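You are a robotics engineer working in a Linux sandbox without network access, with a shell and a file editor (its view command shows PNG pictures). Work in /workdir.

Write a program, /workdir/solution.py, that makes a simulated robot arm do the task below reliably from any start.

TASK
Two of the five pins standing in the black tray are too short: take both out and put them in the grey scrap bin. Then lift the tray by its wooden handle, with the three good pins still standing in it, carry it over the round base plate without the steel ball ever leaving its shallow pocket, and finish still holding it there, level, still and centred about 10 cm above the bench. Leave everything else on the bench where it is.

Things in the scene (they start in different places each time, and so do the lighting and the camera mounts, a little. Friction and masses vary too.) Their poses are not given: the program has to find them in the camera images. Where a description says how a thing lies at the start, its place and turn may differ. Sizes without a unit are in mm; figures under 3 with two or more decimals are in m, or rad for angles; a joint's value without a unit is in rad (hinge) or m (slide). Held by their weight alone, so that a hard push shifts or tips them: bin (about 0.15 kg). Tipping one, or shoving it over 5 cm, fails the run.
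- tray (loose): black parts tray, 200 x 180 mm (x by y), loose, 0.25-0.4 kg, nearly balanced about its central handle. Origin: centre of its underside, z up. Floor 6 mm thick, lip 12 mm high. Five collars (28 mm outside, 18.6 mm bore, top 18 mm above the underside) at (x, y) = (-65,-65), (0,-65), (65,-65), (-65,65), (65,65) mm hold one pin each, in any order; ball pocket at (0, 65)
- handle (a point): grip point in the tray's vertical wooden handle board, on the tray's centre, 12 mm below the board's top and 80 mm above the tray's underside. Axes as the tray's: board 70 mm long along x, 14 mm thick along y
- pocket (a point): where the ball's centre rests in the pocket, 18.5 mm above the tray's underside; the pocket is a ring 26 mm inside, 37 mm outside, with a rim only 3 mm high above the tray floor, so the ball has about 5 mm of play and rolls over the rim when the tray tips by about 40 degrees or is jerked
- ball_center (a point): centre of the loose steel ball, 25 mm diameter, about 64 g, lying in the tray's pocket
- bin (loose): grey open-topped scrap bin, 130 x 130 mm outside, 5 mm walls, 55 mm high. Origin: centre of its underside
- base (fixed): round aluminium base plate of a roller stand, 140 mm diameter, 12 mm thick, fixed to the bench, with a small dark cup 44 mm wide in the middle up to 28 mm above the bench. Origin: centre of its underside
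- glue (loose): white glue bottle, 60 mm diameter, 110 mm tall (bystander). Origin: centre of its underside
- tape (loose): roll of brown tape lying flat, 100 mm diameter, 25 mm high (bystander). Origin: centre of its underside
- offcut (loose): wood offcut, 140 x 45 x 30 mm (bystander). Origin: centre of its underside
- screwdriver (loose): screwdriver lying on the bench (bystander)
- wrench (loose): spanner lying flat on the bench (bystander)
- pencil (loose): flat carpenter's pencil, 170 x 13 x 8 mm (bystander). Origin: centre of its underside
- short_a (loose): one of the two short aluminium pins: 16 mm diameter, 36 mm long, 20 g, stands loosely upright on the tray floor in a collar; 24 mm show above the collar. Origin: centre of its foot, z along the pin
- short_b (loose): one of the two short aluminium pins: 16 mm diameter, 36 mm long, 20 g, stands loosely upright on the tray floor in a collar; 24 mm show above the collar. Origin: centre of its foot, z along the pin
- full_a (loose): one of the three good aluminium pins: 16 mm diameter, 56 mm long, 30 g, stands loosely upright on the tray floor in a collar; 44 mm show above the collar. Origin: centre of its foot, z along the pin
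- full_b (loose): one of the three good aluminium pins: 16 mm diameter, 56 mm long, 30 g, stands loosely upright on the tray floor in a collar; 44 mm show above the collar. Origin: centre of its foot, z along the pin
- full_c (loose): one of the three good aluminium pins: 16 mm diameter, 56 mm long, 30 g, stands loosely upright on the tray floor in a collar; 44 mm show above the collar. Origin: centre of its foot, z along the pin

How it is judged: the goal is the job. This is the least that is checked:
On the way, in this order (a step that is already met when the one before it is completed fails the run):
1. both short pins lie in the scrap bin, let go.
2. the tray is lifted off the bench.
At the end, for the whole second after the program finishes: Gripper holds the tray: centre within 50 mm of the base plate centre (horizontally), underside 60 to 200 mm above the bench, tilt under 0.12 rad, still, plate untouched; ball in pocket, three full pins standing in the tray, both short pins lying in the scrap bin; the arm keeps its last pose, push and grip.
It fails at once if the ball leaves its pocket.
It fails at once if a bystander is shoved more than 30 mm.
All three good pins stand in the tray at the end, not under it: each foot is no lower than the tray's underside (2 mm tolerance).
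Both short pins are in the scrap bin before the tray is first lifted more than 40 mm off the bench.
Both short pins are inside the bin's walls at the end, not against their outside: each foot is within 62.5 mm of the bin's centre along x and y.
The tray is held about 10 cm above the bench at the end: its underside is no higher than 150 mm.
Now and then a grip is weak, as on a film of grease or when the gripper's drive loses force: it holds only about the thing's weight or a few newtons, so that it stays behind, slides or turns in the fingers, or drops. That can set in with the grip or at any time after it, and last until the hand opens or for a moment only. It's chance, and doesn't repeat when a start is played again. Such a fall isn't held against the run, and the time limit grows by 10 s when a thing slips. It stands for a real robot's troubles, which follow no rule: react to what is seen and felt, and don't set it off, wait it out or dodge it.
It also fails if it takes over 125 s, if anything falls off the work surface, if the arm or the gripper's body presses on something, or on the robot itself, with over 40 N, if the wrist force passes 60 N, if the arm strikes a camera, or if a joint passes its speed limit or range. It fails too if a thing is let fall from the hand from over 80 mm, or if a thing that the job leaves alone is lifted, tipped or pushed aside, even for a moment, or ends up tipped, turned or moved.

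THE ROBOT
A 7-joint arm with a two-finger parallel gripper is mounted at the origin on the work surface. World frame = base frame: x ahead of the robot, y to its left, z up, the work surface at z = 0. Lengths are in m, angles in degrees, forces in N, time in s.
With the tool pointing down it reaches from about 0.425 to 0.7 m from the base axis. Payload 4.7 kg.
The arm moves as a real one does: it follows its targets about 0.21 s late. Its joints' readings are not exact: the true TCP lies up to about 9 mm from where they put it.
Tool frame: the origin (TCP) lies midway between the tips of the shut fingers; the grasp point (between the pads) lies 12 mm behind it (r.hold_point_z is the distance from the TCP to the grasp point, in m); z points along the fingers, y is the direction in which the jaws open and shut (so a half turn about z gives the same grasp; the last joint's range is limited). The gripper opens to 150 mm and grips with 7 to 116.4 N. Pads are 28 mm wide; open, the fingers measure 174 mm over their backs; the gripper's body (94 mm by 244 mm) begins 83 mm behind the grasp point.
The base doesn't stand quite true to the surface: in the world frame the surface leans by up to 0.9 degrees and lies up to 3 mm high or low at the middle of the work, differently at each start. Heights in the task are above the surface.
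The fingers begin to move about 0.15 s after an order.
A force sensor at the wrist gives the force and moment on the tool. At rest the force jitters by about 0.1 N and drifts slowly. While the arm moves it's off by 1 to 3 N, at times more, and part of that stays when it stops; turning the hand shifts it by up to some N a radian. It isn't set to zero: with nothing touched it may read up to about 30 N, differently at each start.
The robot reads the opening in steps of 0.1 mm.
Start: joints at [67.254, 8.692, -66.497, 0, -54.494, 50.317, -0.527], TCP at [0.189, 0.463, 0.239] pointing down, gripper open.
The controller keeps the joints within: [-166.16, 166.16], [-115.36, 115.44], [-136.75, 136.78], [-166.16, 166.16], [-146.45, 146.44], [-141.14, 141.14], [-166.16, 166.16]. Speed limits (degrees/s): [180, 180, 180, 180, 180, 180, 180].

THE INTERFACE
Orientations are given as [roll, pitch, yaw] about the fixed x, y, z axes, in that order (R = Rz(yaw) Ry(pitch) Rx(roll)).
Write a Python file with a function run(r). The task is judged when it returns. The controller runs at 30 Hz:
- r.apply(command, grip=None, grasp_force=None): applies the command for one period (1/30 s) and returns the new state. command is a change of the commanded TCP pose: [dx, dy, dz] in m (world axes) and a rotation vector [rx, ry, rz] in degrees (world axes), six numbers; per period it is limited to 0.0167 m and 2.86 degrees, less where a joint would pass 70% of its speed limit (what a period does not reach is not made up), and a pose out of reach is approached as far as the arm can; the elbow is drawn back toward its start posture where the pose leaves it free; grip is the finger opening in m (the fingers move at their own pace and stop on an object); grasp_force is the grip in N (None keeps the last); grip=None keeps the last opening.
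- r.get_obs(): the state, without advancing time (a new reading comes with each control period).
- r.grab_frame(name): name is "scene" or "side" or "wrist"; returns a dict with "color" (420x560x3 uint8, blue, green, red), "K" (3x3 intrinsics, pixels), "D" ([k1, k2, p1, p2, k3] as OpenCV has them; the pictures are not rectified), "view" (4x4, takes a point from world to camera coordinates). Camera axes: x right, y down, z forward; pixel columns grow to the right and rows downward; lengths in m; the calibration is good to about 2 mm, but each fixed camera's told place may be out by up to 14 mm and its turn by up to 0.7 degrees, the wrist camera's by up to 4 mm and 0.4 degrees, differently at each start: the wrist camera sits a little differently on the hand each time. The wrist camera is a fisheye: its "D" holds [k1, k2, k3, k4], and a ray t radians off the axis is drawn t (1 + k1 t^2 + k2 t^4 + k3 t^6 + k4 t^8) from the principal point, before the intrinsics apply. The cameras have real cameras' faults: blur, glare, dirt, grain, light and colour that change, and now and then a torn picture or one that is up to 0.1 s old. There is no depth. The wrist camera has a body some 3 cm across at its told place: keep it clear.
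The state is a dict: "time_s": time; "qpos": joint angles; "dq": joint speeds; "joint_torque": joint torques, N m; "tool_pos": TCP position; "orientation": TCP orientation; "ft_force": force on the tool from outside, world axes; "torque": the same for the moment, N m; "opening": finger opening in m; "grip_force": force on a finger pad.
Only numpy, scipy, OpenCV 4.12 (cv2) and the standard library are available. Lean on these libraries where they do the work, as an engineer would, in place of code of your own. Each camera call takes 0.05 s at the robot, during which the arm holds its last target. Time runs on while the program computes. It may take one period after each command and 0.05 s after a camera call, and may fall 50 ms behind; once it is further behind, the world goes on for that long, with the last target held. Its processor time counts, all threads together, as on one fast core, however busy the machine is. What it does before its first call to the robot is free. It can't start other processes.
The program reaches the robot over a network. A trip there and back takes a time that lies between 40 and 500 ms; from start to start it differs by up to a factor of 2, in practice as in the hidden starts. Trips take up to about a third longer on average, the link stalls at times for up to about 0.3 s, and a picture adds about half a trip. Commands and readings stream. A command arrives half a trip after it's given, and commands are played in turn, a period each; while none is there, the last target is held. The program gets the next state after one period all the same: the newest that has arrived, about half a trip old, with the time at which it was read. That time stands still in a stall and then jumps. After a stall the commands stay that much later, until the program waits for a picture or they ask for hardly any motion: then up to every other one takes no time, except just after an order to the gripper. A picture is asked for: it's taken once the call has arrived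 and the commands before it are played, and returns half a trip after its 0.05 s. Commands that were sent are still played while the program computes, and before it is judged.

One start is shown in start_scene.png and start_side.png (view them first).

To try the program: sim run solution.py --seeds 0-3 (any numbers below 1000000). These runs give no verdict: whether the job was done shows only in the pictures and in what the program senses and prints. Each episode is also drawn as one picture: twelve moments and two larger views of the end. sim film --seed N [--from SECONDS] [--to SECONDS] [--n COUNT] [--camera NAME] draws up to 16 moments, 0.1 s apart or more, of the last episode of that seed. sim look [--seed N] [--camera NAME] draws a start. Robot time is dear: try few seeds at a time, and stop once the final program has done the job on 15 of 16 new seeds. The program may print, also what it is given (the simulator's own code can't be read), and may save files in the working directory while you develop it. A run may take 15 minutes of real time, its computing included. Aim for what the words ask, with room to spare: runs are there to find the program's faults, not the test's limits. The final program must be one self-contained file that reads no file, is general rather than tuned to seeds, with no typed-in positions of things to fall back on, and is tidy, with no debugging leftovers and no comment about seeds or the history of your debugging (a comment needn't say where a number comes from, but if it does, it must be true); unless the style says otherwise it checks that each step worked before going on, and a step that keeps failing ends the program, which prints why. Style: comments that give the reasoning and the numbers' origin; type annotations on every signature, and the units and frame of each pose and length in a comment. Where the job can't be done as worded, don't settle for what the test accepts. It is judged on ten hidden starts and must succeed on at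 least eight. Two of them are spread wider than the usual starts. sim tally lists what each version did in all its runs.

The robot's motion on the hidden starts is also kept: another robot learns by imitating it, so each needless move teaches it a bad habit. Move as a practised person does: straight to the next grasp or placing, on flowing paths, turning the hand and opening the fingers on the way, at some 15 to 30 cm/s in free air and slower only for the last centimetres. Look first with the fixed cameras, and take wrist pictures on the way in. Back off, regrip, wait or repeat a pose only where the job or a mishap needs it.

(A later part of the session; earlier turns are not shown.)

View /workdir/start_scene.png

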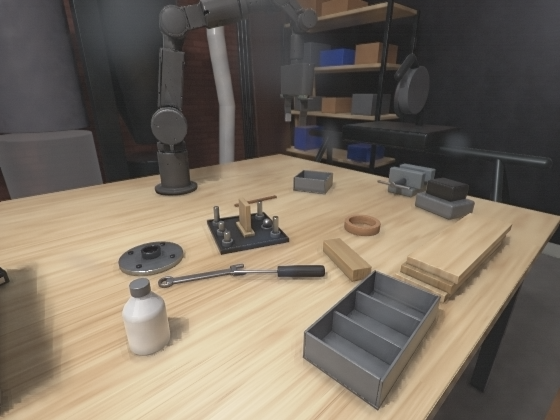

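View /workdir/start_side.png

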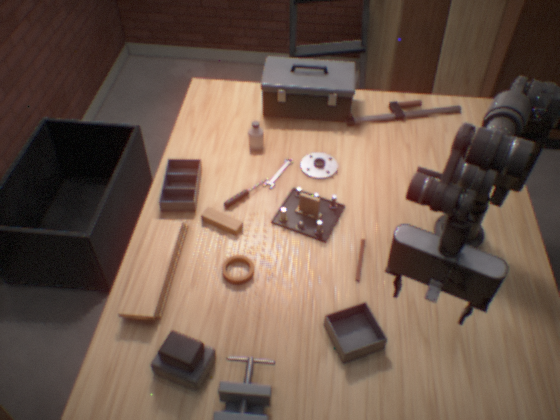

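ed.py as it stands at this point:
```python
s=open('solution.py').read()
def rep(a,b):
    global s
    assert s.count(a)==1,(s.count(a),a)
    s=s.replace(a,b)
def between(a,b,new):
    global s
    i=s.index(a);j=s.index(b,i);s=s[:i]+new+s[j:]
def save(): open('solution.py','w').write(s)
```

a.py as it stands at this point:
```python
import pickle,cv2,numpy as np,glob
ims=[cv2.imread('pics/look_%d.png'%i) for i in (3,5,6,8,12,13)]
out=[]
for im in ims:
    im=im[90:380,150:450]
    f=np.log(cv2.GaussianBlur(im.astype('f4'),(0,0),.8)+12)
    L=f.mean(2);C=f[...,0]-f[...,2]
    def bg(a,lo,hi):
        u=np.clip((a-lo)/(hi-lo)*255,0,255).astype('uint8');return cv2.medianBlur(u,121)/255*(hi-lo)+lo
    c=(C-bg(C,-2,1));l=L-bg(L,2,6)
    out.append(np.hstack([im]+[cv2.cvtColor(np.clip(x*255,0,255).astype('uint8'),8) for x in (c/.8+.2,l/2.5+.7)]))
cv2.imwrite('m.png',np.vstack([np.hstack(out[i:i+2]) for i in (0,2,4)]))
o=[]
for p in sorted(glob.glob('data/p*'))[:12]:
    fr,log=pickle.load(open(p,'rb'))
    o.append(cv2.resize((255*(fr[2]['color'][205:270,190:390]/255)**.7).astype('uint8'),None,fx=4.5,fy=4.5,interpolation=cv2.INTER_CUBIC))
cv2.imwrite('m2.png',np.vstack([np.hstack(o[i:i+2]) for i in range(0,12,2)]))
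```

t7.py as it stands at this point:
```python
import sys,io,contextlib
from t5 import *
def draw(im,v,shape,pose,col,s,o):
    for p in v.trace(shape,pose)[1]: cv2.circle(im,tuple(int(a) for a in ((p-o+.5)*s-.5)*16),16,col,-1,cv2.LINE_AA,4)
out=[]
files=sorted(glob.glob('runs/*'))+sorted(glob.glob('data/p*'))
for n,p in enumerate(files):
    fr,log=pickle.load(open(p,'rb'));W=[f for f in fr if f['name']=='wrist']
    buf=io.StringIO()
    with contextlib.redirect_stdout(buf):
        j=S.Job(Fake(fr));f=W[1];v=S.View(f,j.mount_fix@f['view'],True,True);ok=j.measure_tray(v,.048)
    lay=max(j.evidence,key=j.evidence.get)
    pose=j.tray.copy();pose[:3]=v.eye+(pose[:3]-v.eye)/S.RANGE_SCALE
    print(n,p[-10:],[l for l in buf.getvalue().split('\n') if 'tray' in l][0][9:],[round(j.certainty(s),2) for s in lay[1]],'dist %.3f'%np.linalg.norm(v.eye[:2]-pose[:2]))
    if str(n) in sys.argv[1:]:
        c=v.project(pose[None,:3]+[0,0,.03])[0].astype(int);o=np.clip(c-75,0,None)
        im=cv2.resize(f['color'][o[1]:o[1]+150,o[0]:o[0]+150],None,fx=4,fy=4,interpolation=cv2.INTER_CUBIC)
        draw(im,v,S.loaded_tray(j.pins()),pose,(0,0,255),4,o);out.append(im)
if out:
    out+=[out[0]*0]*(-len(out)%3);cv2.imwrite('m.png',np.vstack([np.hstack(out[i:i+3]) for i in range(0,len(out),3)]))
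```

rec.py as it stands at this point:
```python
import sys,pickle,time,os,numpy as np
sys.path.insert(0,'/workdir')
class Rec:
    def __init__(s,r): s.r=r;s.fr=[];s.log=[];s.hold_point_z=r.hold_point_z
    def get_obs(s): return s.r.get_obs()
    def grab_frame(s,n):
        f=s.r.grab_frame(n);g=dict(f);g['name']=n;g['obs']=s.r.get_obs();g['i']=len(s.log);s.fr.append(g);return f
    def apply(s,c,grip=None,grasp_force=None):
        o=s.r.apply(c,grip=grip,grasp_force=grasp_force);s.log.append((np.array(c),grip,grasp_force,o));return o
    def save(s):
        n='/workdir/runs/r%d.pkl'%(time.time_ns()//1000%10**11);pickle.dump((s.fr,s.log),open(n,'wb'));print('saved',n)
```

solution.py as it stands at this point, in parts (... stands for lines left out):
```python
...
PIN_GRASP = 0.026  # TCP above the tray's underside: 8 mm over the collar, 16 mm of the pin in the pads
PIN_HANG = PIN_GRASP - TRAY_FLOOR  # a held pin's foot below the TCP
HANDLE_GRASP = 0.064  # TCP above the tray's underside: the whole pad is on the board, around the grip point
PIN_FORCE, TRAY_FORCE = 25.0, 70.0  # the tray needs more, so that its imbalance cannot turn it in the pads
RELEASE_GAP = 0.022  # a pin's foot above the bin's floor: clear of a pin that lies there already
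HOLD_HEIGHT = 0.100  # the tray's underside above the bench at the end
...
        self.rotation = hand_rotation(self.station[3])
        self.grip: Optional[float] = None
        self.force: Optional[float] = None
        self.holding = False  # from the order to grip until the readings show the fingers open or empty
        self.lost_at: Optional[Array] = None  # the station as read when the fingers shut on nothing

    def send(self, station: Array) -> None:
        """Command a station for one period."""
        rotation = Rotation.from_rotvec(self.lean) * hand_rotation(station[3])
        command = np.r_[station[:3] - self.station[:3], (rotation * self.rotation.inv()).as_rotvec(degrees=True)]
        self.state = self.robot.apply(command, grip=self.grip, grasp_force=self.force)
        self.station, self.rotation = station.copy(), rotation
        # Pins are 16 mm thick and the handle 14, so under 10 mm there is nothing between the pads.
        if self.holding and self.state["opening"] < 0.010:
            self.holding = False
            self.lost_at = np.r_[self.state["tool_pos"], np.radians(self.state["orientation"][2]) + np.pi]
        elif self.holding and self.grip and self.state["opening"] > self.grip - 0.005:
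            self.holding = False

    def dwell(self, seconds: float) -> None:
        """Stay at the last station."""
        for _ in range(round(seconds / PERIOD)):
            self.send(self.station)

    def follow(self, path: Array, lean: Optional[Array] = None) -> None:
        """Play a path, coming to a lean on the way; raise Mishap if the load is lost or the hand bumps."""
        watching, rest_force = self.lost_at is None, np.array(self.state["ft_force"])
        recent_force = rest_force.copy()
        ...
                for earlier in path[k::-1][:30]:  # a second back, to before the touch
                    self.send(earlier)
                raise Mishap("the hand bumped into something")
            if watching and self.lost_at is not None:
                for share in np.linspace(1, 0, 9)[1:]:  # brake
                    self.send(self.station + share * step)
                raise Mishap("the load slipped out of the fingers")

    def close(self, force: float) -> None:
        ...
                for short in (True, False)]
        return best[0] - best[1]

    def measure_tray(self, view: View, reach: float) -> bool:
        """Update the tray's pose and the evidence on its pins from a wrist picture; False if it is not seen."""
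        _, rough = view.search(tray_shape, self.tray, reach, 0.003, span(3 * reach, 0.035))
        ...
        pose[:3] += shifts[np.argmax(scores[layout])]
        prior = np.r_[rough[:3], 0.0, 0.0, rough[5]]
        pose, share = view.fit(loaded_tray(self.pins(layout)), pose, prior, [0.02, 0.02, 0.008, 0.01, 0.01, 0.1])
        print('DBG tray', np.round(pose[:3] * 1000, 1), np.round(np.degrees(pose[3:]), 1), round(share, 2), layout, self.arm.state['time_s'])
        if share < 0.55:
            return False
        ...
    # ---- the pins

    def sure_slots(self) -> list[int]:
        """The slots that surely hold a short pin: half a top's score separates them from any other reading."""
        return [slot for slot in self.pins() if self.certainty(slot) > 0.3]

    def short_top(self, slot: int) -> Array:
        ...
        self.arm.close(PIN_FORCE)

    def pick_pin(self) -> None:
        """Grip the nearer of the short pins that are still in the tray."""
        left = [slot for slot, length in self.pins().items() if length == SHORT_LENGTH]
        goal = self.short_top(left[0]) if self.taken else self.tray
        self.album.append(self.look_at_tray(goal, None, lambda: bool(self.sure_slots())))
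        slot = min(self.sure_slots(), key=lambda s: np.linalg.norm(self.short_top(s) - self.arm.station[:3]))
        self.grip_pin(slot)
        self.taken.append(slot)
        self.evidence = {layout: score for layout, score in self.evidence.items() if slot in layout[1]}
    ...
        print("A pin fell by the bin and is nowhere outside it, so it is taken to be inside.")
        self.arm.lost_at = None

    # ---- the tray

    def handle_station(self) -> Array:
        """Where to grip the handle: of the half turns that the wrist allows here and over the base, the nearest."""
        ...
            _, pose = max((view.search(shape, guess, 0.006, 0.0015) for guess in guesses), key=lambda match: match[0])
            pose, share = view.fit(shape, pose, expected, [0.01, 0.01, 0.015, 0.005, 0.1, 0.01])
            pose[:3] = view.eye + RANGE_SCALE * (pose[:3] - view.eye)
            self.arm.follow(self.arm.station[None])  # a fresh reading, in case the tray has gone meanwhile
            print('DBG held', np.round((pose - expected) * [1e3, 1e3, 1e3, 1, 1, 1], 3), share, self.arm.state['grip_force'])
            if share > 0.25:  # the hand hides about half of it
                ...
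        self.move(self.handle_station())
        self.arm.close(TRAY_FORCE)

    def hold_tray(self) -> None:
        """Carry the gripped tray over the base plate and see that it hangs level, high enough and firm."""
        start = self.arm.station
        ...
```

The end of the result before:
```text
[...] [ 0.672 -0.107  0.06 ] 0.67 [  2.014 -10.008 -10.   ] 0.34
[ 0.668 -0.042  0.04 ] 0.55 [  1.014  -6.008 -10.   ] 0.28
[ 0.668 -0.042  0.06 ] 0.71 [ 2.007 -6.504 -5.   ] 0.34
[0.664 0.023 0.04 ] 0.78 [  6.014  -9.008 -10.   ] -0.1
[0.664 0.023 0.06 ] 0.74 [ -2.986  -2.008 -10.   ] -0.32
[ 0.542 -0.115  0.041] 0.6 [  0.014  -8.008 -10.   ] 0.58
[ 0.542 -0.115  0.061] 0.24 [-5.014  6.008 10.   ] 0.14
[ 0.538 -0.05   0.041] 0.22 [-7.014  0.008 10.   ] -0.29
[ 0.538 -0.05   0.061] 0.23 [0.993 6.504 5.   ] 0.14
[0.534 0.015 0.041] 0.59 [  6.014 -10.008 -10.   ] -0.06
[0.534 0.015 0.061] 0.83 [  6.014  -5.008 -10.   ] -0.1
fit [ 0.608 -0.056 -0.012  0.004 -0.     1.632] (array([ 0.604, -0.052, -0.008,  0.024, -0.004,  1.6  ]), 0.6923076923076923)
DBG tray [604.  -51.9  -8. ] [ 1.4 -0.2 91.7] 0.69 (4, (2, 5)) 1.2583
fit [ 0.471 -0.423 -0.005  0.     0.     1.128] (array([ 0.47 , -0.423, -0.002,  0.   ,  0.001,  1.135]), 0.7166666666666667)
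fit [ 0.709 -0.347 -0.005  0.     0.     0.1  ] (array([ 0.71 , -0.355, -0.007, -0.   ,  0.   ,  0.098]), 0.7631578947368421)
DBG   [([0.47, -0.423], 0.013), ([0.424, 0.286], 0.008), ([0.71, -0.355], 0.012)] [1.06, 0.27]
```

```bash
cd /workdir; python - <<'E'
from ed import *
between("    def measure_tray","        print('DBG tray'",'''    def layout_scores(self, view: View, pose: Array, shifts: Array, together: bool) -> dict[Layout, Array]:
        """Summed scores of each layout's pin tops for a tray pose: per world shift, or with each top at its own best."""
        tops = {(slot, length): view.disc_scores(transform(pose_matrix(pose), np.r_[xy, TRAY_FLOOR + length]), shifts)
                for slot, xy in enumerate(SLOTS) for length in (SHORT_LENGTH, FULL_LENGTH)}
        return {layout: sum(tops[pin] if together else tops[pin].max() for pin in self.pins(layout).items())
                for layout in self.evidence}

    def measure_tray(self, view: View, reach: float) -> bool:
        """Update the tray's pose and the evidence on its pins from a wrist picture; False if it is not seen."""
        _, rough = view.search(tray_shape, self.tray, reach, 0.003, span(3 * reach, 0.035))
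        outline, _ = view.fit(tray_shape, rough, rough, [0.02, 0.02, 0.006, 0.004, 0.004, 0.1], (4.0, 2.5))
        # Shadows can pull the outline off by some mm and degrees, most of all along the line of sight,
        # so every layout of pins is tried at every such change.
        sight = (outline[:3] - view.eye) / (view.eye[2] - outline[2])
        shifts = grid(span(0.007, 0.0014), span(0.007, 0.0014), span(0.012, 0.006)) @ np.vstack([np.eye(3)[:2], sight])
        _, layout, pose = max(
            ((self.evidence[layout] + scores.max(), layout, outline + np.r_[shifts[scores.argmax()], 0, 0, turn])
             for turn in span(0.025, 0.025)
             for layout, scores in self.layout_scores(view, outline + [0, 0, 0, 0, 0, turn], shifts, True).items()),
            key=lambda match: match[0])
        prior, spread = np.r_[rough[:3], 0.0, 0.0, rough[5]], [0.02, 0.02, 0.008, 0.01, 0.01, 0.1]
        pose, _ = view.fit(loaded_tray(self.pins(layout)), pose, prior, spread)
        # On that pose the heights of the tops tell short from full; each pin has 1.3 mm of play in its collar.
        scores = self.layout_scores(view, pose, grid(span(0.0014, 0.0007), span(0.0014, 0.0007), [0.0]), False)
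        evidence = {layout: total + float(scores[layout]) for layout, total in self.evidence.items()}
        layout = max(evidence, key=evidence.get)
        pose, share = view.fit(loaded_tray(self.pins(layout)), pose, prior, spread, (2.0, 1.7))
''')
save()
E
python t7.py
```

```text
0 787859.pkl [519.2  41.6  -5.6] [-0.9  1.6 -0.6] 0.95 (4, (0, 2)) 1.5833 [0.47, 0.43] dist 0.187
1 900199.pkl [521.1 -61.7  -5.7] [  1.1  -0.7 149.5] 0.95 (1, (0, 4)) 1.2 [1.17, 0.71] dist 0.169
2 109018.pkl [522.1 -32.2  -7.9] [ 0.4  0.2 96.7] 0.86 (4, (1, 5)) 1.475 [0.75, 1.22] dist 0.175
3 022983.pkl [568.5  31.6 -10.1] [  1.4  -0.3 134.5] 0.92 (4, (0, 3)) 1.2583 [1.22, 1.22] dist 0.176
4 349315.pkl [519.3  41.7  -5.4] [-0.9  1.5 -0.6] 0.96 (4, (0, 2)) 1.6167 [0.47, 0.46] dist 0.186
5 181845.pkl [574.1  -0.7  -9. ] [ 0.4  0.2 14.4] 0.95 (1, (0, 5)) 1.15 [0.77, 1.04] dist 0.168
6 997567.pkl [521.2 -61.7  -5.6] [  1.1  -0.7 149.5] 0.95 (1, (0, 4)) 1.2167 [1.13, 0.69] dist 0.169
7 008808.pkl [604.  -51.8  -8.1] [ 1.5 -0.1 91.5] 0.82 (4, (2, 3)) 1.2583 [1.12, 0.63] dist 0.188
8 085516.pkl [573.6   2.  -11.8] [ 0.4  1.  35.3] 0.98 (1, (2, 4)) 1.8417 [0.65, 0.73] dist 0.176
9 159014.pkl [610.9  -7.7  -6.1] [ 0.4  0.8 30.1] 0.76 (4, (2, 5)) 1.8 [0.45, 0.98] dist 0.185
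10 501276.pkl [604.9 125.2  -6.3] [ 0.2  0.3 51. ] 0.85 (1, (2, 4)) 1.45 [0.76, 0.63] dist 0.177
11 556772.pkl [537.6 103.1  -9. ] [-0.4  1.5 38.4] 0.95 (4, (0, 3)) 1.5667 [0.61, 0.95] dist 0.184
12 a/p000.pkl [529.2  84.2  -6. ] [ -0.   -0.7 166.2] 0.71 (1, (4, 5)) 1.425 [0.48, 0.36] dist 0.084
13 a/p001.pkl [ 568.6 -104.8   -6.6] [ 0.8  1.  40.3] 0.96 (4, (2, 5)) 1.0833 [0.35, 0.69] dist 0.272
14 706135.pkl [583.3 -11.   -8.6] [  0.8  -0.7 115.5] 0.94 (4, (2, 5)) 1.15 [1.15, 1.0] dist 0.186
15 508266.pkl [528.8  79.2  -9.6] [ 0.5  0.4 34.8] 0.83 (4, (0, 1)) 1.3833 [1.0, 0.5] dist 0.083
16 062592.pkl [481.3 -34.2  -7.3] [-0.4  0.2 -1.9] 0.9 (4, (0, 2)) 1.2417 [0.75, 0.71] dist 0.200
17 292610.pkl [541.2 -90.4  -6.7] [ 0.4  1.3 12.2] 0.94 (4, (0, 2)) 0.95 [0.1, 0.12] dist 0.254
18 464001.pkl [528.5 -86.7  -9.2] [  0.9  -0.9 140.5] 0.95 (1, (2, 5)) 1.3333 [0.93, 0.62] dist 0.242
19 168018.pkl [576.3 -77.4  -9.5] [-0.6  0.2  2. ] 0.97 (1, (0, 3)) 1.1667 [0.39, 0.86] dist 0.246
20 418097.pkl [588.5  -7.7  -8.8] [1.200e+00 1.000e-01 1.222e+02] 0.93 (4, (0, 1)) 1.5333 [0.94, 0.81] dist 0.185
21 512471.pkl [559.6 -62.6  -9.1] [ 0.   0.1 48.4] 0.87 (1, (2, 3)) 1.5917 [0.7, 0.91] dist 0.232
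22 435907.pkl [602.9  13.9  -9.8] [  0.9  -0.8 151.6] 0.97 (1, (3, 4)) 1.2583 [1.19, 0.82] dist 0.168
23 618698.pkl [ 474.6 -123.6   -7.4] [  0.5  -0.5 160.1] 0.96 (4, (0, 2)) 1.2167 [0.55, 0.44] dist 0.288
24 630968.pkl [500.8  20.5 -10.3] [ 1.1 -0.8 77.5] 0.68 (1, (0, 5)) 1.0167 [1.1, 0.44] dist 0.138
25 834934.pkl [568.4  11.   -6.4] [-0.3  1.1 14.8] 0.89 (1, (0, 2)) 1.4167 [1.1, 0.92] dist 0.155
```

```bash
cd /workdir; python - <<'E'
from ed import *
between("    def hold_tray","def run(r",'''    def carry_tray(self) -> None:
        """Carry the gripped tray over the base plate and see that it hangs level and high enough."""
        start = self.arm.station
        goal = np.r_[self.base.pose[:2], self.bench + HOLD_HEIGHT + HANDLE_GRASP, start[3]]
        goal, _ = self.make_room(goal, HELD_TRAY, self.base, 0.03)
        goal[2] = max(goal[2], self.carry_floor(goal[None])[0])  # higher only where the glue is in the way
        self.arm.follow(route(start, goal, self.carry_floor, GENTLE), firmly=True)
        wanted = np.r_[goal[:2], goal[2] - HANDLE_GRASP, 0, 0, self.tray[5] + goal[3] - start[3]]
        for first in (True, False):
            pose = self.held_tray(wanted)
            drop, swing = wanted[2] - pose[2], pose[4]
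            if drop < 0.010 and abs(swing) < 0.06:  # the picture's error in height; half the tilt allowed
                return
            # A slip of a moment is made good by the hand, unless under half of the pads is left on the board.
            if first and drop < 0.018:
                print(f"The tray slid {1000 * drop:.0f} mm and swung {swing:.2f} rad in the fingers.")
                path = goal + np.outer(progress(0.6, 0.4), [0, 0, max(drop, 0.0), 0])
                self.arm.follow(path, lean=-swing * np.array([-np.sin(wanted[5]), np.cos(wanted[5]), 0.0]), firmly=True)
            else:
                raise Mishap("the tray is slipping in the fingers")

    def set_down(self, start: Array) -> None:
        """Put the tray back at the station where it was gripped, the one place known to be clear, and let go."""
        on_board = HANDLE_TOP - HANDLE_GRASP  # the furthest it can have slid
        above = start + [0, 0, on_board + 0.004, 0]
        self.arm.follow(route(self.arm.station, above, lambda at: self.carry_floor(at) + on_board, GENTLE))
        # Shut fingers would hit the handle, so the readings must first show that it is still between them.
        self.arm.follow(np.tile(above, (round(0.7 / PERIOD), 1)))
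        self.arm.force = PIN_FORCE  # light, so that the pads slide down the board if the tray lands early
        self.arm.follow(above + np.outer(progress(0.8, 0.4), start - above))
        self.arm.open()
        self.arm.dwell(0.5)

    def hold_tray(self) -> bool:
        """Bring the gripped tray to its place, gripping afresh if it slips; False if it left the fingers."""
        start = self.arm.station
        for _ in range(TRIES):
            try:
                self.carry_tray()
                return True
            except Mishap as mishap:
                self.report(mishap)
            try:
                if self.arm.lost_at is None:
                    self.set_down(start)
            except Mishap as mishap:
                self.report(mishap)
                if self.arm.lost_at is None:
                    raise Failure("the tray cannot be set down") from mishap
            if self.arm.lost_at is not None:
                # It is below where it was lost, and has turned as the hand had.
                turn = (self.arm.lost_at[3] - start[3] + np.pi) % (2 * np.pi) - np.pi
                self.tray = np.r_[self.arm.lost_at[:2], self.bench, 0, 0, self.tray[5] + turn]
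                self.arm.lost_at, self.arm.grip = None, OPENING
                return False
            self.arm.close(TRAY_FORCE)
        raise Failure("the grip on the tray keeps slipping")

    # ---- the whole job

    def report(self, mishap: Mishap) -> None:
        """Print a mishap with its time."""
        print(f"At {self.arm.state['time_s']:.1f} s {mishap}.")

    def do(self) -> None:
        """Do what is still to be done, until the tray is held or mishaps keep coming.

        A release is confirmed on the way to the next look, so a pin that fell just short of the bin
        breaks off that move and is fetched first.
        """
        self.arm.grip = OPENING
        for _ in range(2 * TRIES):
            try:
                self.scrap_pins()
                self.grip_tray()
            except Mishap as mishap:
                self.report(mishap)
                continue
            if self.hold_tray():
                return
        raise Failure("too many mishaps")


''')
rep('''    # ---- the tray
''','''    def scrap_pins(self) -> None:
        """Get both short pins into the bin, beginning with one that a mishap has left astray or in the fingers."""
        # A pin lost 3 cm inside the walls has fallen into the bin all the same.
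        if self.arm.lost_at is not None and not self.over_bin(self.arm.lost_at, 0.03):
            self.recover_pin()
        if self.arm.holding and self.arm.grip == 0.0:
            self.bin_pin()
        elif not self.arm.holding:
            self.arm.grip = OPENING
        while len(self.taken) < 2:
            self.pick_pin()
            self.bin_pin()

    # ---- the tray
''')
rep('''    def follow(self, path: Array, lean: Optional[Array] = None) -> None:
        """Play a path, coming to a lean on the way; raise Mishap if the load is lost or the hand bumps."""''',
'''    def follow(self, path: Array, lean: Optional[Array] = None, firmly: bool = False) -> None:
        """Play a path of stations, coming to a lean on the way.

        Raises Mishap if the hand bumps, if the load is lost, or, when it is to be held firmly, if the grip fades.
        """''')
rep('''            if watching and self.lost_at is not None:
''','''            lost = watching and self.lost_at is not None
            if lost or (firmly and self.weak_for > 0.12):  # longer than the squeeze takes to build up
''')
rep('''raise Mishap("the load slipped out of the fingers")''','''raise Mishap("the load slipped out of the fingers" if lost else "the grip lost its force")''')
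rep('''        self.state = self.robot.apply(command, grip=self.grip, grasp_force=self.force)
''','''        before, self.state = self.state, self.robot.apply(command, grip=self.grip, grasp_force=self.force)
''')
rep('''            self.holding = False

    def dwell''','''            self.holding = False
        weak = self.grip == 0.0 and all(state["opening"] < 0.018 and state["grip_force"] < 0.4 * self.force
                                        for state in (before, self.state))
        self.weak_for = self.weak_for + self.state["time_s"] - before["time_s"] if weak else 0.0

    def dwell''')
rep('''        self.lost_at: Optional[Array] = None''','''        self.weak_for = 0.0  # how long the shut fingers have pressed with much less than the force asked for
        self.lost_at: Optional[Array] = None''')
rep("self.arm.follow(self.arm.station[None])  #","self.arm.follow(self.arm.station[None], firmly=True)  #")
rep("PIN_FORCE, TRAY_FORCE = 25.0, 70.0","PIN_FORCE, TRAY_FORCE = 20.0, 70.0")
rep('''half a top's score separates them from any other reading."""
        return [slot for slot in self.pins() if self.certainty(slot) > 0.3]''','''about half a top's score separates them from any other reading."""
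        return [slot for slot in self.pins() if self.certainty(slot) > 0.35]''')
rep('''"""Grip the nearer of the short pins that are still in the tray."""''','''"""Grip a short pin in the tray: the nearer one, unless the other is surer. The next look adds to the evidence."""''')
rep("key=lambda s: np.linalg.norm(self.short_top(s) - self.arm.station[:3]))","key=lambda s: np.linalg.norm(self.short_top(s) - self.arm.station[:3])\n                   - min(self.certainty(s), 0.6))")
save()
E
cat > inj.py <<'E'
import sys;sys.path.insert(0,'/workdir')
from rec import *
import solution as S
class Inj(Rec):
    # opens the fingers briefly after the hand has travelled a random distance with pin number `which`
    def __init__(s,r):
        super().__init__(r);o=r.get_obs();g=np.random.default_rng(int(abs(o['ft_force'][0])*1e3)%1000)
        s.which=g.integers(1,3);s.dist=g.choice([0.0,g.uniform(.01,.1),g.uniform(.08,.25),g.uniform(.08,.25)]);s.n=0;s.prev=1;s.p=np.zeros(3);s.left=None
        print('inject',s.which,s.dist)
    def apply(s,c,grip=None,grasp_force=None):
        if grip==0 and s.prev: s.n+=1;s.p[:]=0
        s.prev=grip;s.p+=c[:3]
        if s.n==s.which and grip==0 and s.left is None and np.hypot(*s.p[:2])>=s.dist and s.p[2]>.008: s.left=16
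        if s.left:
            s.left-=1
            if s.left>8: grip=.022
        return super().apply(c,grip,grasp_force)
def run(r):
    r=Inj(r)
    try: S.run(r)
    finally: r.save()
E
sim run inj.py --seeds 30-35 | grep -v -e "DBG cal" -e "DBG  " -e drawn -e "DBG room" -e "DBG glue"
```

```text
seed 30: ran (28.01 s, 0.56 s of it while the program computed)
  peaks (forces smoothed over 0.04 s; joint_speed as a share of its limit): {'wrist_N': 7.31, 'joint_speed': 0.53}
  printed:
    inject 1 0.0
    DBG survey [0.66 0.86 0.68]
    DBG tray [496.9  96.  -10.9] [  0.3  -0.4 163.6] 0.87 (1, (4, 5)) 2.9
    At 6.2 s the load slipped out of the fingers.
    DBG tray [497.9 101.7 -11. ] [-1.000e-01 -3.000e-01  1.637e+02] 0.97 (1, (4, 5)) 7.0
    DBG slot 0.7873253
    DBG cand standing_pin [0.48  0.038 0.128] 0.65 0.52
    DBG cand standing_pin [ 0.417  0.056 -0.017] 0.62 0.5
    DBG cand lying_pin [0.404 0.056 1.082] 0.46 0.35
    DBG cand lying_pin [0.475 0.032 1.368] 0.41 0.33
    DBG tray [497.3 102.3 -10.5] [-2.000e-01 -1.000e-01  1.634e+02] 0.99 (1, (4, 5)) 14.0083
    DBG tray [497.  102.4 -10.7] [-1.000e-01 -1.000e-01  1.632e+02] 0.99 (1, (4, 5)) 20.7583
    DBG held [-5.591e+00  2.737e+00 -1.332e+00 -1.000e-03 -1.400e-02  8.000e-03] 0.48214285714285715 70.00088095664978
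    saved /workdir/runs/r15655979395.pkl
seed 31: stopped at 18.05 s: the force at the wrist passed 60 N (18.05 s, 2.57 s of it while the program computed)
  peaks (forces smoothed over 0.04 s; joint_speed as a share of its limit): {'wrist_N': 63.84, 'joint_speed': 0.41}
  printed:
    inject 1 0.17632148605299194
    DBG survey [0.74 0.73 0.74]
    DBG tray [521.  -90.5  -8. ] [ 0.2 -0.4  0.9] 0.86 (4, (0, 2)) 3.5083
    At 8.7 s the load slipped out of the fingers.
    DBG cand lying_pin [0.482 0.083 1.289] 0.45 0.05
    DBG cand standing_pin [ 0.582 -0.046 -0.001] 0.68 0.17
    DBG cand lying_pin [0.481 0.083 1.661] 0.62 0.06
    DBG cand lying_pin [ 0.582 -0.056  1.543] 0.64 0.09
    DBG cand lying_pin [ 0.526 -0.014 -0.247] 0.49 0.3
    DBG cand standing_pin [ 0.583 -0.042  0.002] 0.62 0.13
    DBG cand lying_pin [ 0.526 -0.014 -0.247] 0.49 0.3
    DBG cand lying_pin [ 0.442 -0.038  1.045] 0.52 0.19
    DBG cand lying_pin [ 0.582 -0.04   1.557] 0.52 0.35
    DBG cand lying_pin [ 0.442 -0.038  1.045] 0.52 0.19
    DBG cand lying_pin [ 0.451 -0.124  0.204] 0.42 0.31
    DBG cand lying_pin [ 0.552 -0.067  2.912] 0.42 0.42
    DBG cand lying_pin [ 0.585 -0.058  1.566] 0.7 0.09
    DBG cand standing_pin [ 0.584 -0.046 -0.009] 0.67 0.17
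    DBG cand standing_pin [ 0.444 -0.047 -0.005] 0.56 0.21
    DBG cand lying_pin [ 0.585 -0.04   1.566] 0.54 0.35
    DBG cand lying_pin [ 0.447 -0.041  1.12 ] 0.53 0.43
    DBG cand lying_pin [ 0.439 -0.06   1.139] 0.53 0.33
    DBG cand standing_pin [ 0.584 -0.035  0.002] 0.4 0.66
    DBG cand lying_pin [ 0.526 -0.017  0.082] 0.45 0.31
    DBG cand lying_pin [0.647 0.212 2.911] 0.44 0.34
    DBG cand standing_pin [ 0.582 -0.034  0.003] 0.65 0.58
    DBG cand standing_pin [ 0.582 -0.034  0.003] 0.65 0.58
    DBG cand lying_pin [ 0.581 -0.035  1.377] 0.61 0.34
    DBG cand lying_pin [ 0.581 -0.035  1.377] 0.61 0.34
    DBG cand lying_pin [ 0.462 -0.156  0.02 ] 0.52 0.47
    DBG cand lying_pin [ 0.558 -0.158  2.953] 0.51 0.43
    DBG cand lying_pin [ 0.462 -0.156  0.02 ] 0.52 0.47
    DBG cand lying_pin [ 0.561 -0.088  1.571] 0.52 0.3
    DBG cand lying_pin [ 0.516 -0.155  0.001] 0.52 0.16
    DBG cand lying_pin [ 0.557 -0.085  1.537] 0.47 0.27
    DBG cand lying_pin [ 0.507 -0.192  1.217] 0.51 0.04
    DBG cand standing_pin [ 0.523 -0.022  0.032] 0.42 0.59
    DBG cand lying_pin [ 0.518 -0.109  0.008] 0.62 0.09
    DBG cand lying_pin [ 0.469 -0.109 -0.001] 0.59 0.23
    DBG cand standing_pin [ 0.585 -0.152  0.009] 0.58 0.35
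    DBG cand standing_pin [ 0.466 -0.143 -0.006] 0.54 0.15
    DBG cand lying_pin [ 0.596 -0.169  0.019] 0.44 0.48
    DBG cand lying_pin [ 0.606 -0.155  1.592] 0.51 0.37
    DBG cand lying_pin [ 0.514 -0.162  0.969] 0.47 0.09
    DBG cand lying_pin [ 0.389 -0.414  2.978] 0.42 0.45
    DBG cand standing_pin [ 0.514 -0.162  0.018] 0.48 0.16
    DBG cand lying_pin [ 0.446 -0.159  0.47 ] 0.43 0.34
    DBG cand lying_pin [ 0.512 -0.166  0.978] 0.46 0.09
    DBG cand lying_pin [ 0.431 -0.415  0.061] 0.5 0.55
    DBG cand lying_pin [ 0.518 -0.109  0.011] 0.62 0.09
    DBG cand standing_pin [ 0.585 -0.152  0.011] 0.61 0.35
    DBG cand lying_pin [ 0.469 -0.109  0.003] 0.59 0.23
    DBG cand standing_pin [ 0.466 -0.144  0.002] 0.54 0.14
    DBG cand lying_pin [ 0.605 -0.156  1.601] 0.51 0.38
    DBG cand standing_pin [ 0.514 -0.162  0.009] 0.48 0.17
    DBG cand lying_pin [ 0.514 -0.162  0.983] 0.49 0.09
    DBG cand lying_pin [ 0.446 -0.16   0.508] 0.42 0.33
    DBG cand lying_pin [ 0.446 -0.16   0.508] 0.42 0.33
    DBG cand standing_pin [ 0.539 -0.102 -0.005] 0.41 0.11
    DBG cand standing_pin [ 0.585 -0.152 -0.024] 0.6 0.35
    DBG stray 0.3898392373722962 [ 0.5109883  -0.10921937  0.00520919  0.01145545] 0.034
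    saved /workdir/runs/r15647964231.pkl
seed 32: ran (33.92 s, 1.37 s of it while the program computed)
  peaks (forces smoothed over 0.04 s; joint_speed as a share of its limit): {'wrist_N': 7.3, 'joint_speed': 0.45}
  printed:
    inject 1 0.2101429667157741
    DBG survey [0.77 0.74 0.73]
    DBG tray [576.8 101.8  -9.9] [-0.5  1.   0.9] 0.9 (1, (3, 4)) 3.5833
    At 8.3 s the load slipped out of the fingers.
    DBG cand lying_pin [ 0.523 -0.1    1.764] 0.7 0.0
    DBG cand standing_pin [ 0.652  0.064 -0.003] 0.63 0.13
    DBG cand lying_pin [0.61  0.029 0.054] 0.56 0.33
    DBG cand lying_pin [0.513 0.055 1.765] 0.62 0.01
    DBG cand standing_pin [0.512 0.061 0.006] 0.58 0.12
    DBG cand standing_pin [ 0.582  0.032 -0.005] 0.51 0.23
    DBG cand standing_pin [0.512 0.061 0.006] 0.58 0.12
    DBG cand lying_pin [0.578 0.04  1.473] 0.49 0.37
    DBG cand lying_pin [0.649 0.058 1.23 ] 0.54 0.2
    DBG cand standing_pin [ 0.651  0.064 -0.005] 0.63 0.14
    DBG cand lying_pin [0.521 0.161 0.335] 0.48 0.29
    DBG cand lying_pin [0.495 0.039 1.475] 0.49 0.4
    DBG cand lying_pin [ 0.527 -0.098  1.571] 0.74 0.0
    DBG cand lying_pin [0.502 0.011 3.073] 0.42 0.53
    DBG cand lying_pin [0.503 0.009 2.922] 0.45 0.52
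    DBG cand lying_pin [ 0.638 -0.172  0.646] 0.47 0.0
    DBG cand standing_pin [ 0.64  -0.17   0.004] 0.43 0.0
    DBG cand standing_pin [ 0.529 -0.117 -0.022] 0.43 0.0
    DBG cand lying_pin [ 0.527 -0.097  1.322] 0.51 0.0
    DBG cand lying_pin [0.502 0.011 3.017] 0.44 0.52
    DBG cand lying_pin [0.502 0.011 3.017] 0.44 0.52
    DBG cand standing_pin [ 0.64  -0.171 -0.014] 0.45 0.0
    DBG cand lying_pin [ 0.638 -0.173  0.643] 0.48 0.0
    DBG cand lying_pin [ 0.58  -0.216  0.656] 0.41 0.0
    DBG cand standing_pin [ 0.533 -0.133  0.151] 0.42 0.0
    DBG cand standing_pin [ 0.53  -0.107 -0.055] 0.4 0.0
    DBG stray 0.19879383946337847 [ 0.52841455 -0.09012755 -0.00273757  1.32182763] 0.034
    DBG tray [577.7 108.8 -10.6] [ 0.1 -0.4  1.6] 0.82 (1, (3, 4)) 18.225
    DBG tray [575.6 108.4 -10.5] [-0.2 -0.3  2.5] 0.84 (1, (3, 4)) 26.6833
    DBG held [ 8.800e-01  6.200e-02  3.811e+00 -0.000e+00  1.200e-02 -3.000e-03] 0.4732142857142857 69.994558095932
    saved /workdir/runs/r15663562400.pkl
seed 33: ran (48.86 s, 3.15 s of it while the program computed)
  peaks (forces smoothed over 0.04 s; joint_speed as a share of its limit): {'wrist_N': 29.65, 'joint_speed': 0.54}
  printed:
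    inject 2 0.2223052639175081
    DBG survey [0.72 0.83 0.75]
    DBG tray [ 536.6 -110.    -9.7] [ 0.6  1.2 29.3] 0.92 (4, (0, 1)) 3.8333
    DBG tray [ 536.  -110.4   -9.7] [ 0.5  1.1 29. ] 0.92 (4, (0, 1)) 11.4833
    At 17.1 s the load slipped out of the fingers.
    DBG cand lying_pin [ 0.58  -0.06   2.068] 0.75 0.18
    DBG cand standing_pin [ 0.573 -0.047 -0.002] 0.64 0.17
    DBG cand lying_pin [0.451 0.102 1.712] 0.64 0.11
    DBG cand lying_pin [ 0.451 -0.118  1.75 ] 0.64 0.35
    DBG cand lying_pin [ 0.451 -0.118  1.75 ] 0.64 0.35
    DBG cand standing_pin [ 0.451 -0.116 -0.   ] 0.56 0.2
    DBG cand standing_pin [ 0.451 -0.116 -0.   ] 0.56 0.2
    DBG cand standing_pin [ 0.45   0.104 -0.012] 0.52 0.13
    DBG cand lying_pin [0.457 0.006 1.239] 0.51 0.07
    DBG cand lying_pin [0.507 0.124 1.191] 0.51 0.5
    DBG cand lying_pin [ 0.498 -0.061  2.326] 0.46 0.28
    DBG cand lying_pin [0.506 0.124 1.179] 0.51 0.51
    DBG cand standing_pin [ 0.565 -0.03  -0.006] 0.67 0.79
    DBG cand lying_pin [ 0.44  -0.101  1.332] 0.62 0.65
    DBG cand lying_pin [ 0.566 -0.03   1.881] 0.61 0.61
    DBG cand lying_pin [ 0.522 -0.187  0.514] 0.57 0.22
    DBG cand lying_pin [ 0.526 -0.184  0.524] 0.46 0.39
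    DBG cand standing_pin [ 0.443 -0.097 -0.015] 0.57 0.66
    DBG cand lying_pin [ 0.787 -0.139  0.08 ] 0.5 0.55
    DBG cand standing_pin [ 0.502 -0.046  0.004] 0.52 0.6
    DBG cand lying_pin [ 0.783 -0.135  0.458] 0.5 0.6
    DBG cand lying_pin [ 0.732 -0.166  0.527] 0.43 0.57
    DBG cand lying_pin [ 0.587 -0.132  1.839] 0.42 0.34
    DBG cand standing_pin [ 0.566 -0.023  0.013] 0.77 0.79
    DBG cand lying_pin [ 0.566 -0.132  0.512] 0.67 0.4
    DBG cand standing_pin [ 0.566 -0.023  0.018] 0.77 0.79
    DBG cand lying_pin [ 0.457 -0.353  2.786] 0.54 0.72
    DBG cand lying_pin [ 0.457 -0.355 -0.145] 0.53 0.71
    DBG cand lying_pin [ 0.504 -0.205  0.46 ] 0.49 0.43
    DBG cand lying_pin [ 0.64  -0.122  2.07 ] 0.53 0.4
    DBG cand lying_pin [ 0.641 -0.124  2.044] 0.53 0.4
    DBG cand lying_pin [ 0.733 -0.169  0.166] 0.47 0.57
    DBG cand lying_pin [ 0.505 -0.21   0.801] 0.5 0.34
    DBG cand lying_pin [ 0.735 -0.172  0.517] 0.5 0.57
    DBG cand lying_pin [ 0.52  -0.157  0.507] 0.52 0.25
    DBG cand standing_pin [ 0.566 -0.023  0.008] 0.76 0.79
    DBG cand lying_pin [ 0.567 -0.131  0.503] 0.67 0.4
    DBG cand lying_pin [ 0.52  -0.157  0.507] 0.54 0.25
    DBG cand lying_pin [ 0.52  -0.157  0.507] 0.54 0.25
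    DBG cand lying_pin [ 0.5   -0.211  0.705] 0.47 0.38
    DBG cand lying_pin [ 0.58  -0.01   2.109] 0.52 0.42
    DBG cand lying_pin [ 0.643 -0.124  1.947] 0.44 0.4
    DBG cand lying_pin [ 0.642 -0.123  1.994] 0.47 0.4
    DBG cand lying_pin [ 0.491 -0.208  1.777] 0.4 0.47
    DBG cand standing_pin [ 0.563 -0.152 -0.002] 0.43 0.05
    DBG cand standing_pin [ 0.563 -0.153  0.004] 0.43 0.06
    DBG cand lying_pin [ 0.567 -0.131  0.51 ] 0.63 0.4
    DBG cand lying_pin [ 0.567 -0.131  0.51 ] 0.63 0.4
    DBG cand lying_pin [ 0.52  -0.157  0.5  ] 0.53 0.25
    DBG cand lying_pin [ 0.501 -0.209  0.817] 0.46 0.35
    DBG cand lying_pin [ 0.641 -0.124  2.018] 0.47 0.4
    DBG cand lying_pin [ 0.505 -0.131  1.921] 0.47 0.44
    DBG cand lying_pin [ 0.634 -0.144  2.068] 0.43 0.3
    DBG cand lying_pin [ 0.49  -0.213  1.846] 0.43 0.46
    DBG cand standing_pin [ 0.563 -0.153  0.005] 0.42 0.06
    DBG stray 0.33813426012763 [ 0.51651776 -0.15102299  0.00339035 -1.07071008] 0.05399999999999999
    At 27.7 s the load slipped out of the fingers.
    DBG tray [ 528.4 -108.6   -9.3] [ 0.2  0.6 25.4] 0.93 (4, (0, 1)) 30.0833
    DBG slot 0.6438921
    DBG cand standing_pin [ 0.562 -0.171 -0.003] 0.72 0.18
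    DBG cand standing_pin [ 0.561 -0.17   0.001] 0.72 0.16
    DBG cand standing_pin [ 0.616 -0.136 -0.03 ] 0.66 0.17
    DBG cand lying_pin [ 0.524 -0.067  0.41 ] 0.66 0.25
    DBG cand lying_pin [ 0.491 -0.119  2.135] 0.54 0.21
    DBG cand standing_pin [ 0.508 -0.196  0.002] 0.55 0.35
    DBG cand standing_pin [ 0.508 -0.196  0.002] 0.55 0.35
    DBG cand lying_pin [ 0.548 -0.089  2.069] 0.49 0.0
    DBG cand lying_pin [ 0.49  -0.12   2.212] 0.53 0.16
    DBG cand standing_pin [ 0.569 -0.094  0.01 ] 0.46 0.24
    DBG cand lying_pin [ 0.551 -0.094  2.093] 0.48 0.09
    DBG cand standing_pin [ 0.615 -0.134  0.006] 0.68 0.15
    DBG cand standing_pin [ 0.563 -0.172 -0.001] 0.6 0.18
    DBG cand standing_pin [ 0.564 -0.173  0.   ] 0.61 0.16
    DBG cand lying_pin [ 0.518 -0.057  0.415] 0.64 0.19
    DBG cand lying_pin [ 0.613 -0.133  1.735] 0.57 0.34
    DBG cand lying_pin [ 0.471 -0.059  0.385] 0.57 0.29
    DBG cand lying_pin [ 0.789 -0.135  0.565] 0.53 0.6
    DBG cand standing_pin [ 0.51  -0.198  0.001] 0.53 0.36
    DBG cand lying_pin [0.46  0.008 1.196] 0.54 0.07
    DBG cand lying_pin [0.46  0.008 1.196] 0.54 0.07
    DBG cand lying_pin [ 0.735 -0.163  0.529] 0.48 0.57
    DBG cand standing_pin [ 0.509 -0.198 -0.003] 0.53 0.36
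    DBG cand standing_pin [ 0.615 -0.133  0.008] 0.68 0.14
    DBG cand standing_pin [ 0.565 -0.173 -0.001] 0.61 0.15
    DBG cand lying_pin [ 0.517 -0.057  0.444] 0.63 0.19
    DBG cand lying_pin [ 0.614 -0.135  1.843] 0.58 0.34
    DBG cand lying_pin [ 0.595 -0.162  0.575] 0.47 0.39
    DBG cand standing_pin [ 0.51  -0.198  0.004] 0.53 0.36
    DBG cand lying_pin [ 0.532 -0.146  2.438] 0.52 0.17
    DBG cand lying_pin [ 0.595 -0.164  0.575] 0.48 0.38
    DBG cand lying_pin [ 0.546 -0.085  2.08 ] 0.43 0.0
    DBG cand lying_pin [ 0.569 -0.016  0.684] 0.44 0.35
    DBG cand lying_pin [ 0.735 -0.163  0.541] 0.44 0.57
    DBG cand lying_pin [ 0.639 -0.135  2.16 ] 0.44 0.28
    DBG stray 0.50744549715515 [ 0.60943802 -0.12884525  0.01795478 -0.71650641] 0.034
    DBG tray [ 526.4 -112.4   -9.2] [ 0.5  1.  26.5] 0.9 (4, (0, 1)) 40.3333
    DBG held [ 7.840e-01  7.760e+00 -1.466e+01  3.000e-03 -6.000e-03 -1.000e-03] 0.4017857142857143 69.91004705429077
    The tray slid 15 mm and swung -0.01 rad in the fingers.
    DBG held [-9.200e-02  4.868e+00 -3.680e-01  1.000e-03  2.000e-03 -2.000e-03] 0.41964285714285715 69.90952134132385
    saved /workdir/runs/r15677162881.pkl
seed 34: ran (30.57 s, 1.13 s of it while the program computed)
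  peaks (forces smoothed over 0.04 s; joint_speed as a share of its limit): {'wrist_N': 7.74, 'joint_speed': 0.54}
  printed:
    inject 2 0.08510888227640921
    DBG survey [0.74 0.83 0.74]
    DBG tray [485.8 109.4 -10.9] [-0.5  1.3 -0.2] 0.89 (4, (3, 5)) 3.1
    DBG tray [483.7 111.2  -8.4] [-0.1  1.2  0.4] 0.85 (4, (3, 5)) 9.05
    At 13.1 s the load slipped out of the fingers.
    DBG cand lying_pin [0.516 0.314 1.225] 0.62 0.06
    DBG cand lying_pin [0.516 0.314 1.225] 0.62 0.06
    DBG cand lying_pin [0.524 0.398 1.523] 0.51 0.26
    DBG cand lying_pin [0.524 0.398 1.526] 0.51 0.26
    DBG cand lying_pin [0.334 0.26  1.436] 0.53 0.0
    DBG cand lying_pin [ 0.55   0.195 -0.026] 0.46 0.45
    DBG cand lying_pin [0.701 0.209 1.576] 0.46 0.39
    DBG cand lying_pin [0.573 0.179 1.575] 0.47 0.52
    DBG cand standing_pin [0.487 0.187 0.008] 0.44 0.53
    DBG cand lying_pin [0.513 0.399 1.525] 0.44 0.27
    DBG cand lying_pin [0.517 0.313 1.652] 0.67 0.05
    DBG cand lying_pin [0.556 0.192 0.001] 0.47 0.46
    DBG cand lying_pin [0.524 0.398 1.531] 0.5 0.26
    DBG cand standing_pin [ 0.545  0.19  -0.001] 0.47 0.26
    DBG cand standing_pin [ 0.545  0.191 -0.002] 0.47 0.26
    DBG stray 0.3116699469504949 [ 0.52357483  0.31370666 -0.00150512  0.08153883] 0.05399999999999999
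    DBG tray [482.8 107.5 -12.4] [-0.2  1.8  0.6] 0.89 (4, (3, 5)) 22.1083
    DBG held [-6.490e-01  2.203e+00  1.020e-01 -1.000e-03  1.500e-02  1.000e-03] 0.33035714285714285 69.99578475952148
    saved /workdir/runs/r15679766744.pkl
seed 35: ran (32.82 s, 1.12 s of it while the program computed)
  peaks (forces smoothed over 0.04 s; joint_speed as a share of its limit): {'wrist_N': 7.79, 'joint_speed': 0.43}
  printed:
    inject 2 0.2029067992530914
    DBG survey [0.71 0.84 0.74]
    DBG tray [ 575.5 -118.5  -11.4] [  0.2  -0.8 115.3] 0.86 (1, (0, 4)) 3.9833
    DBG tray [ 575.4 -117.3  -10.7] [  0.3  -0.7 115.2] 0.95 (1, (0, 4)) 11.475
    At 16.7 s the load slipped out of the fingers.
    DBG cand lying_pin [0.536 0.087 1.731] 0.74 0.18
    DBG cand standing_pin [ 0.613 -0.05  -0.003] 0.66 0.24
    DBG cand lying_pin [ 0.618 -0.06   2.018] 0.65 0.34
    DBG cand lying_pin [ 0.627 -0.095  2.701] 0.51 0.32
    DBG cand lying_pin [0.539 0.084 1.912] 0.62 0.12
    DBG cand lying_pin [ 0.561 -0.083  0.637] 0.45 0.43
    DBG cand lying_pin [ 0.561 -0.083  0.637] 0.45 0.43
    DBG cand lying_pin [ 0.609 -0.029  0.58 ] 0.53 0.46
    DBG cand standing_pin [ 0.535  0.094 -0.12 ] 0.49 0.07
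    DBG cand lying_pin [ 0.51  -0.15   2.946] 0.46 0.37
    DBG cand lying_pin [0.701 0.096 1.331] 0.45 0.57
    DBG cand standing_pin [ 0.626 -0.076  0.027] 0.54 0.55
    DBG cand lying_pin [0.536 0.088 1.726] 0.76 0.18
    DBG cand lying_pin [ 0.6   -0.006  0.405] 0.49 0.43
    DBG cand standing_pin [ 0.535  0.094 -0.127] 0.46 0.07
    DBG stray 0.2917980360417575 [ 0.52896891  0.08643444 -0.00383416  0.15566829] 0.05399999999999999
    DBG tray [ 574.8 -116.7   -9.9] [  0.3  -0.6 115. ] 0.92 (1, (0, 4)) 25.5583
    DBG held [ 2.422e+00 -1.366e+00  3.568e+00 -2.000e-03 -4.000e-03 -2.000e-03] 0.30357142857142855 69.84329223632812
    saved /workdir/runs/r15688706628.pkl
6 run
```

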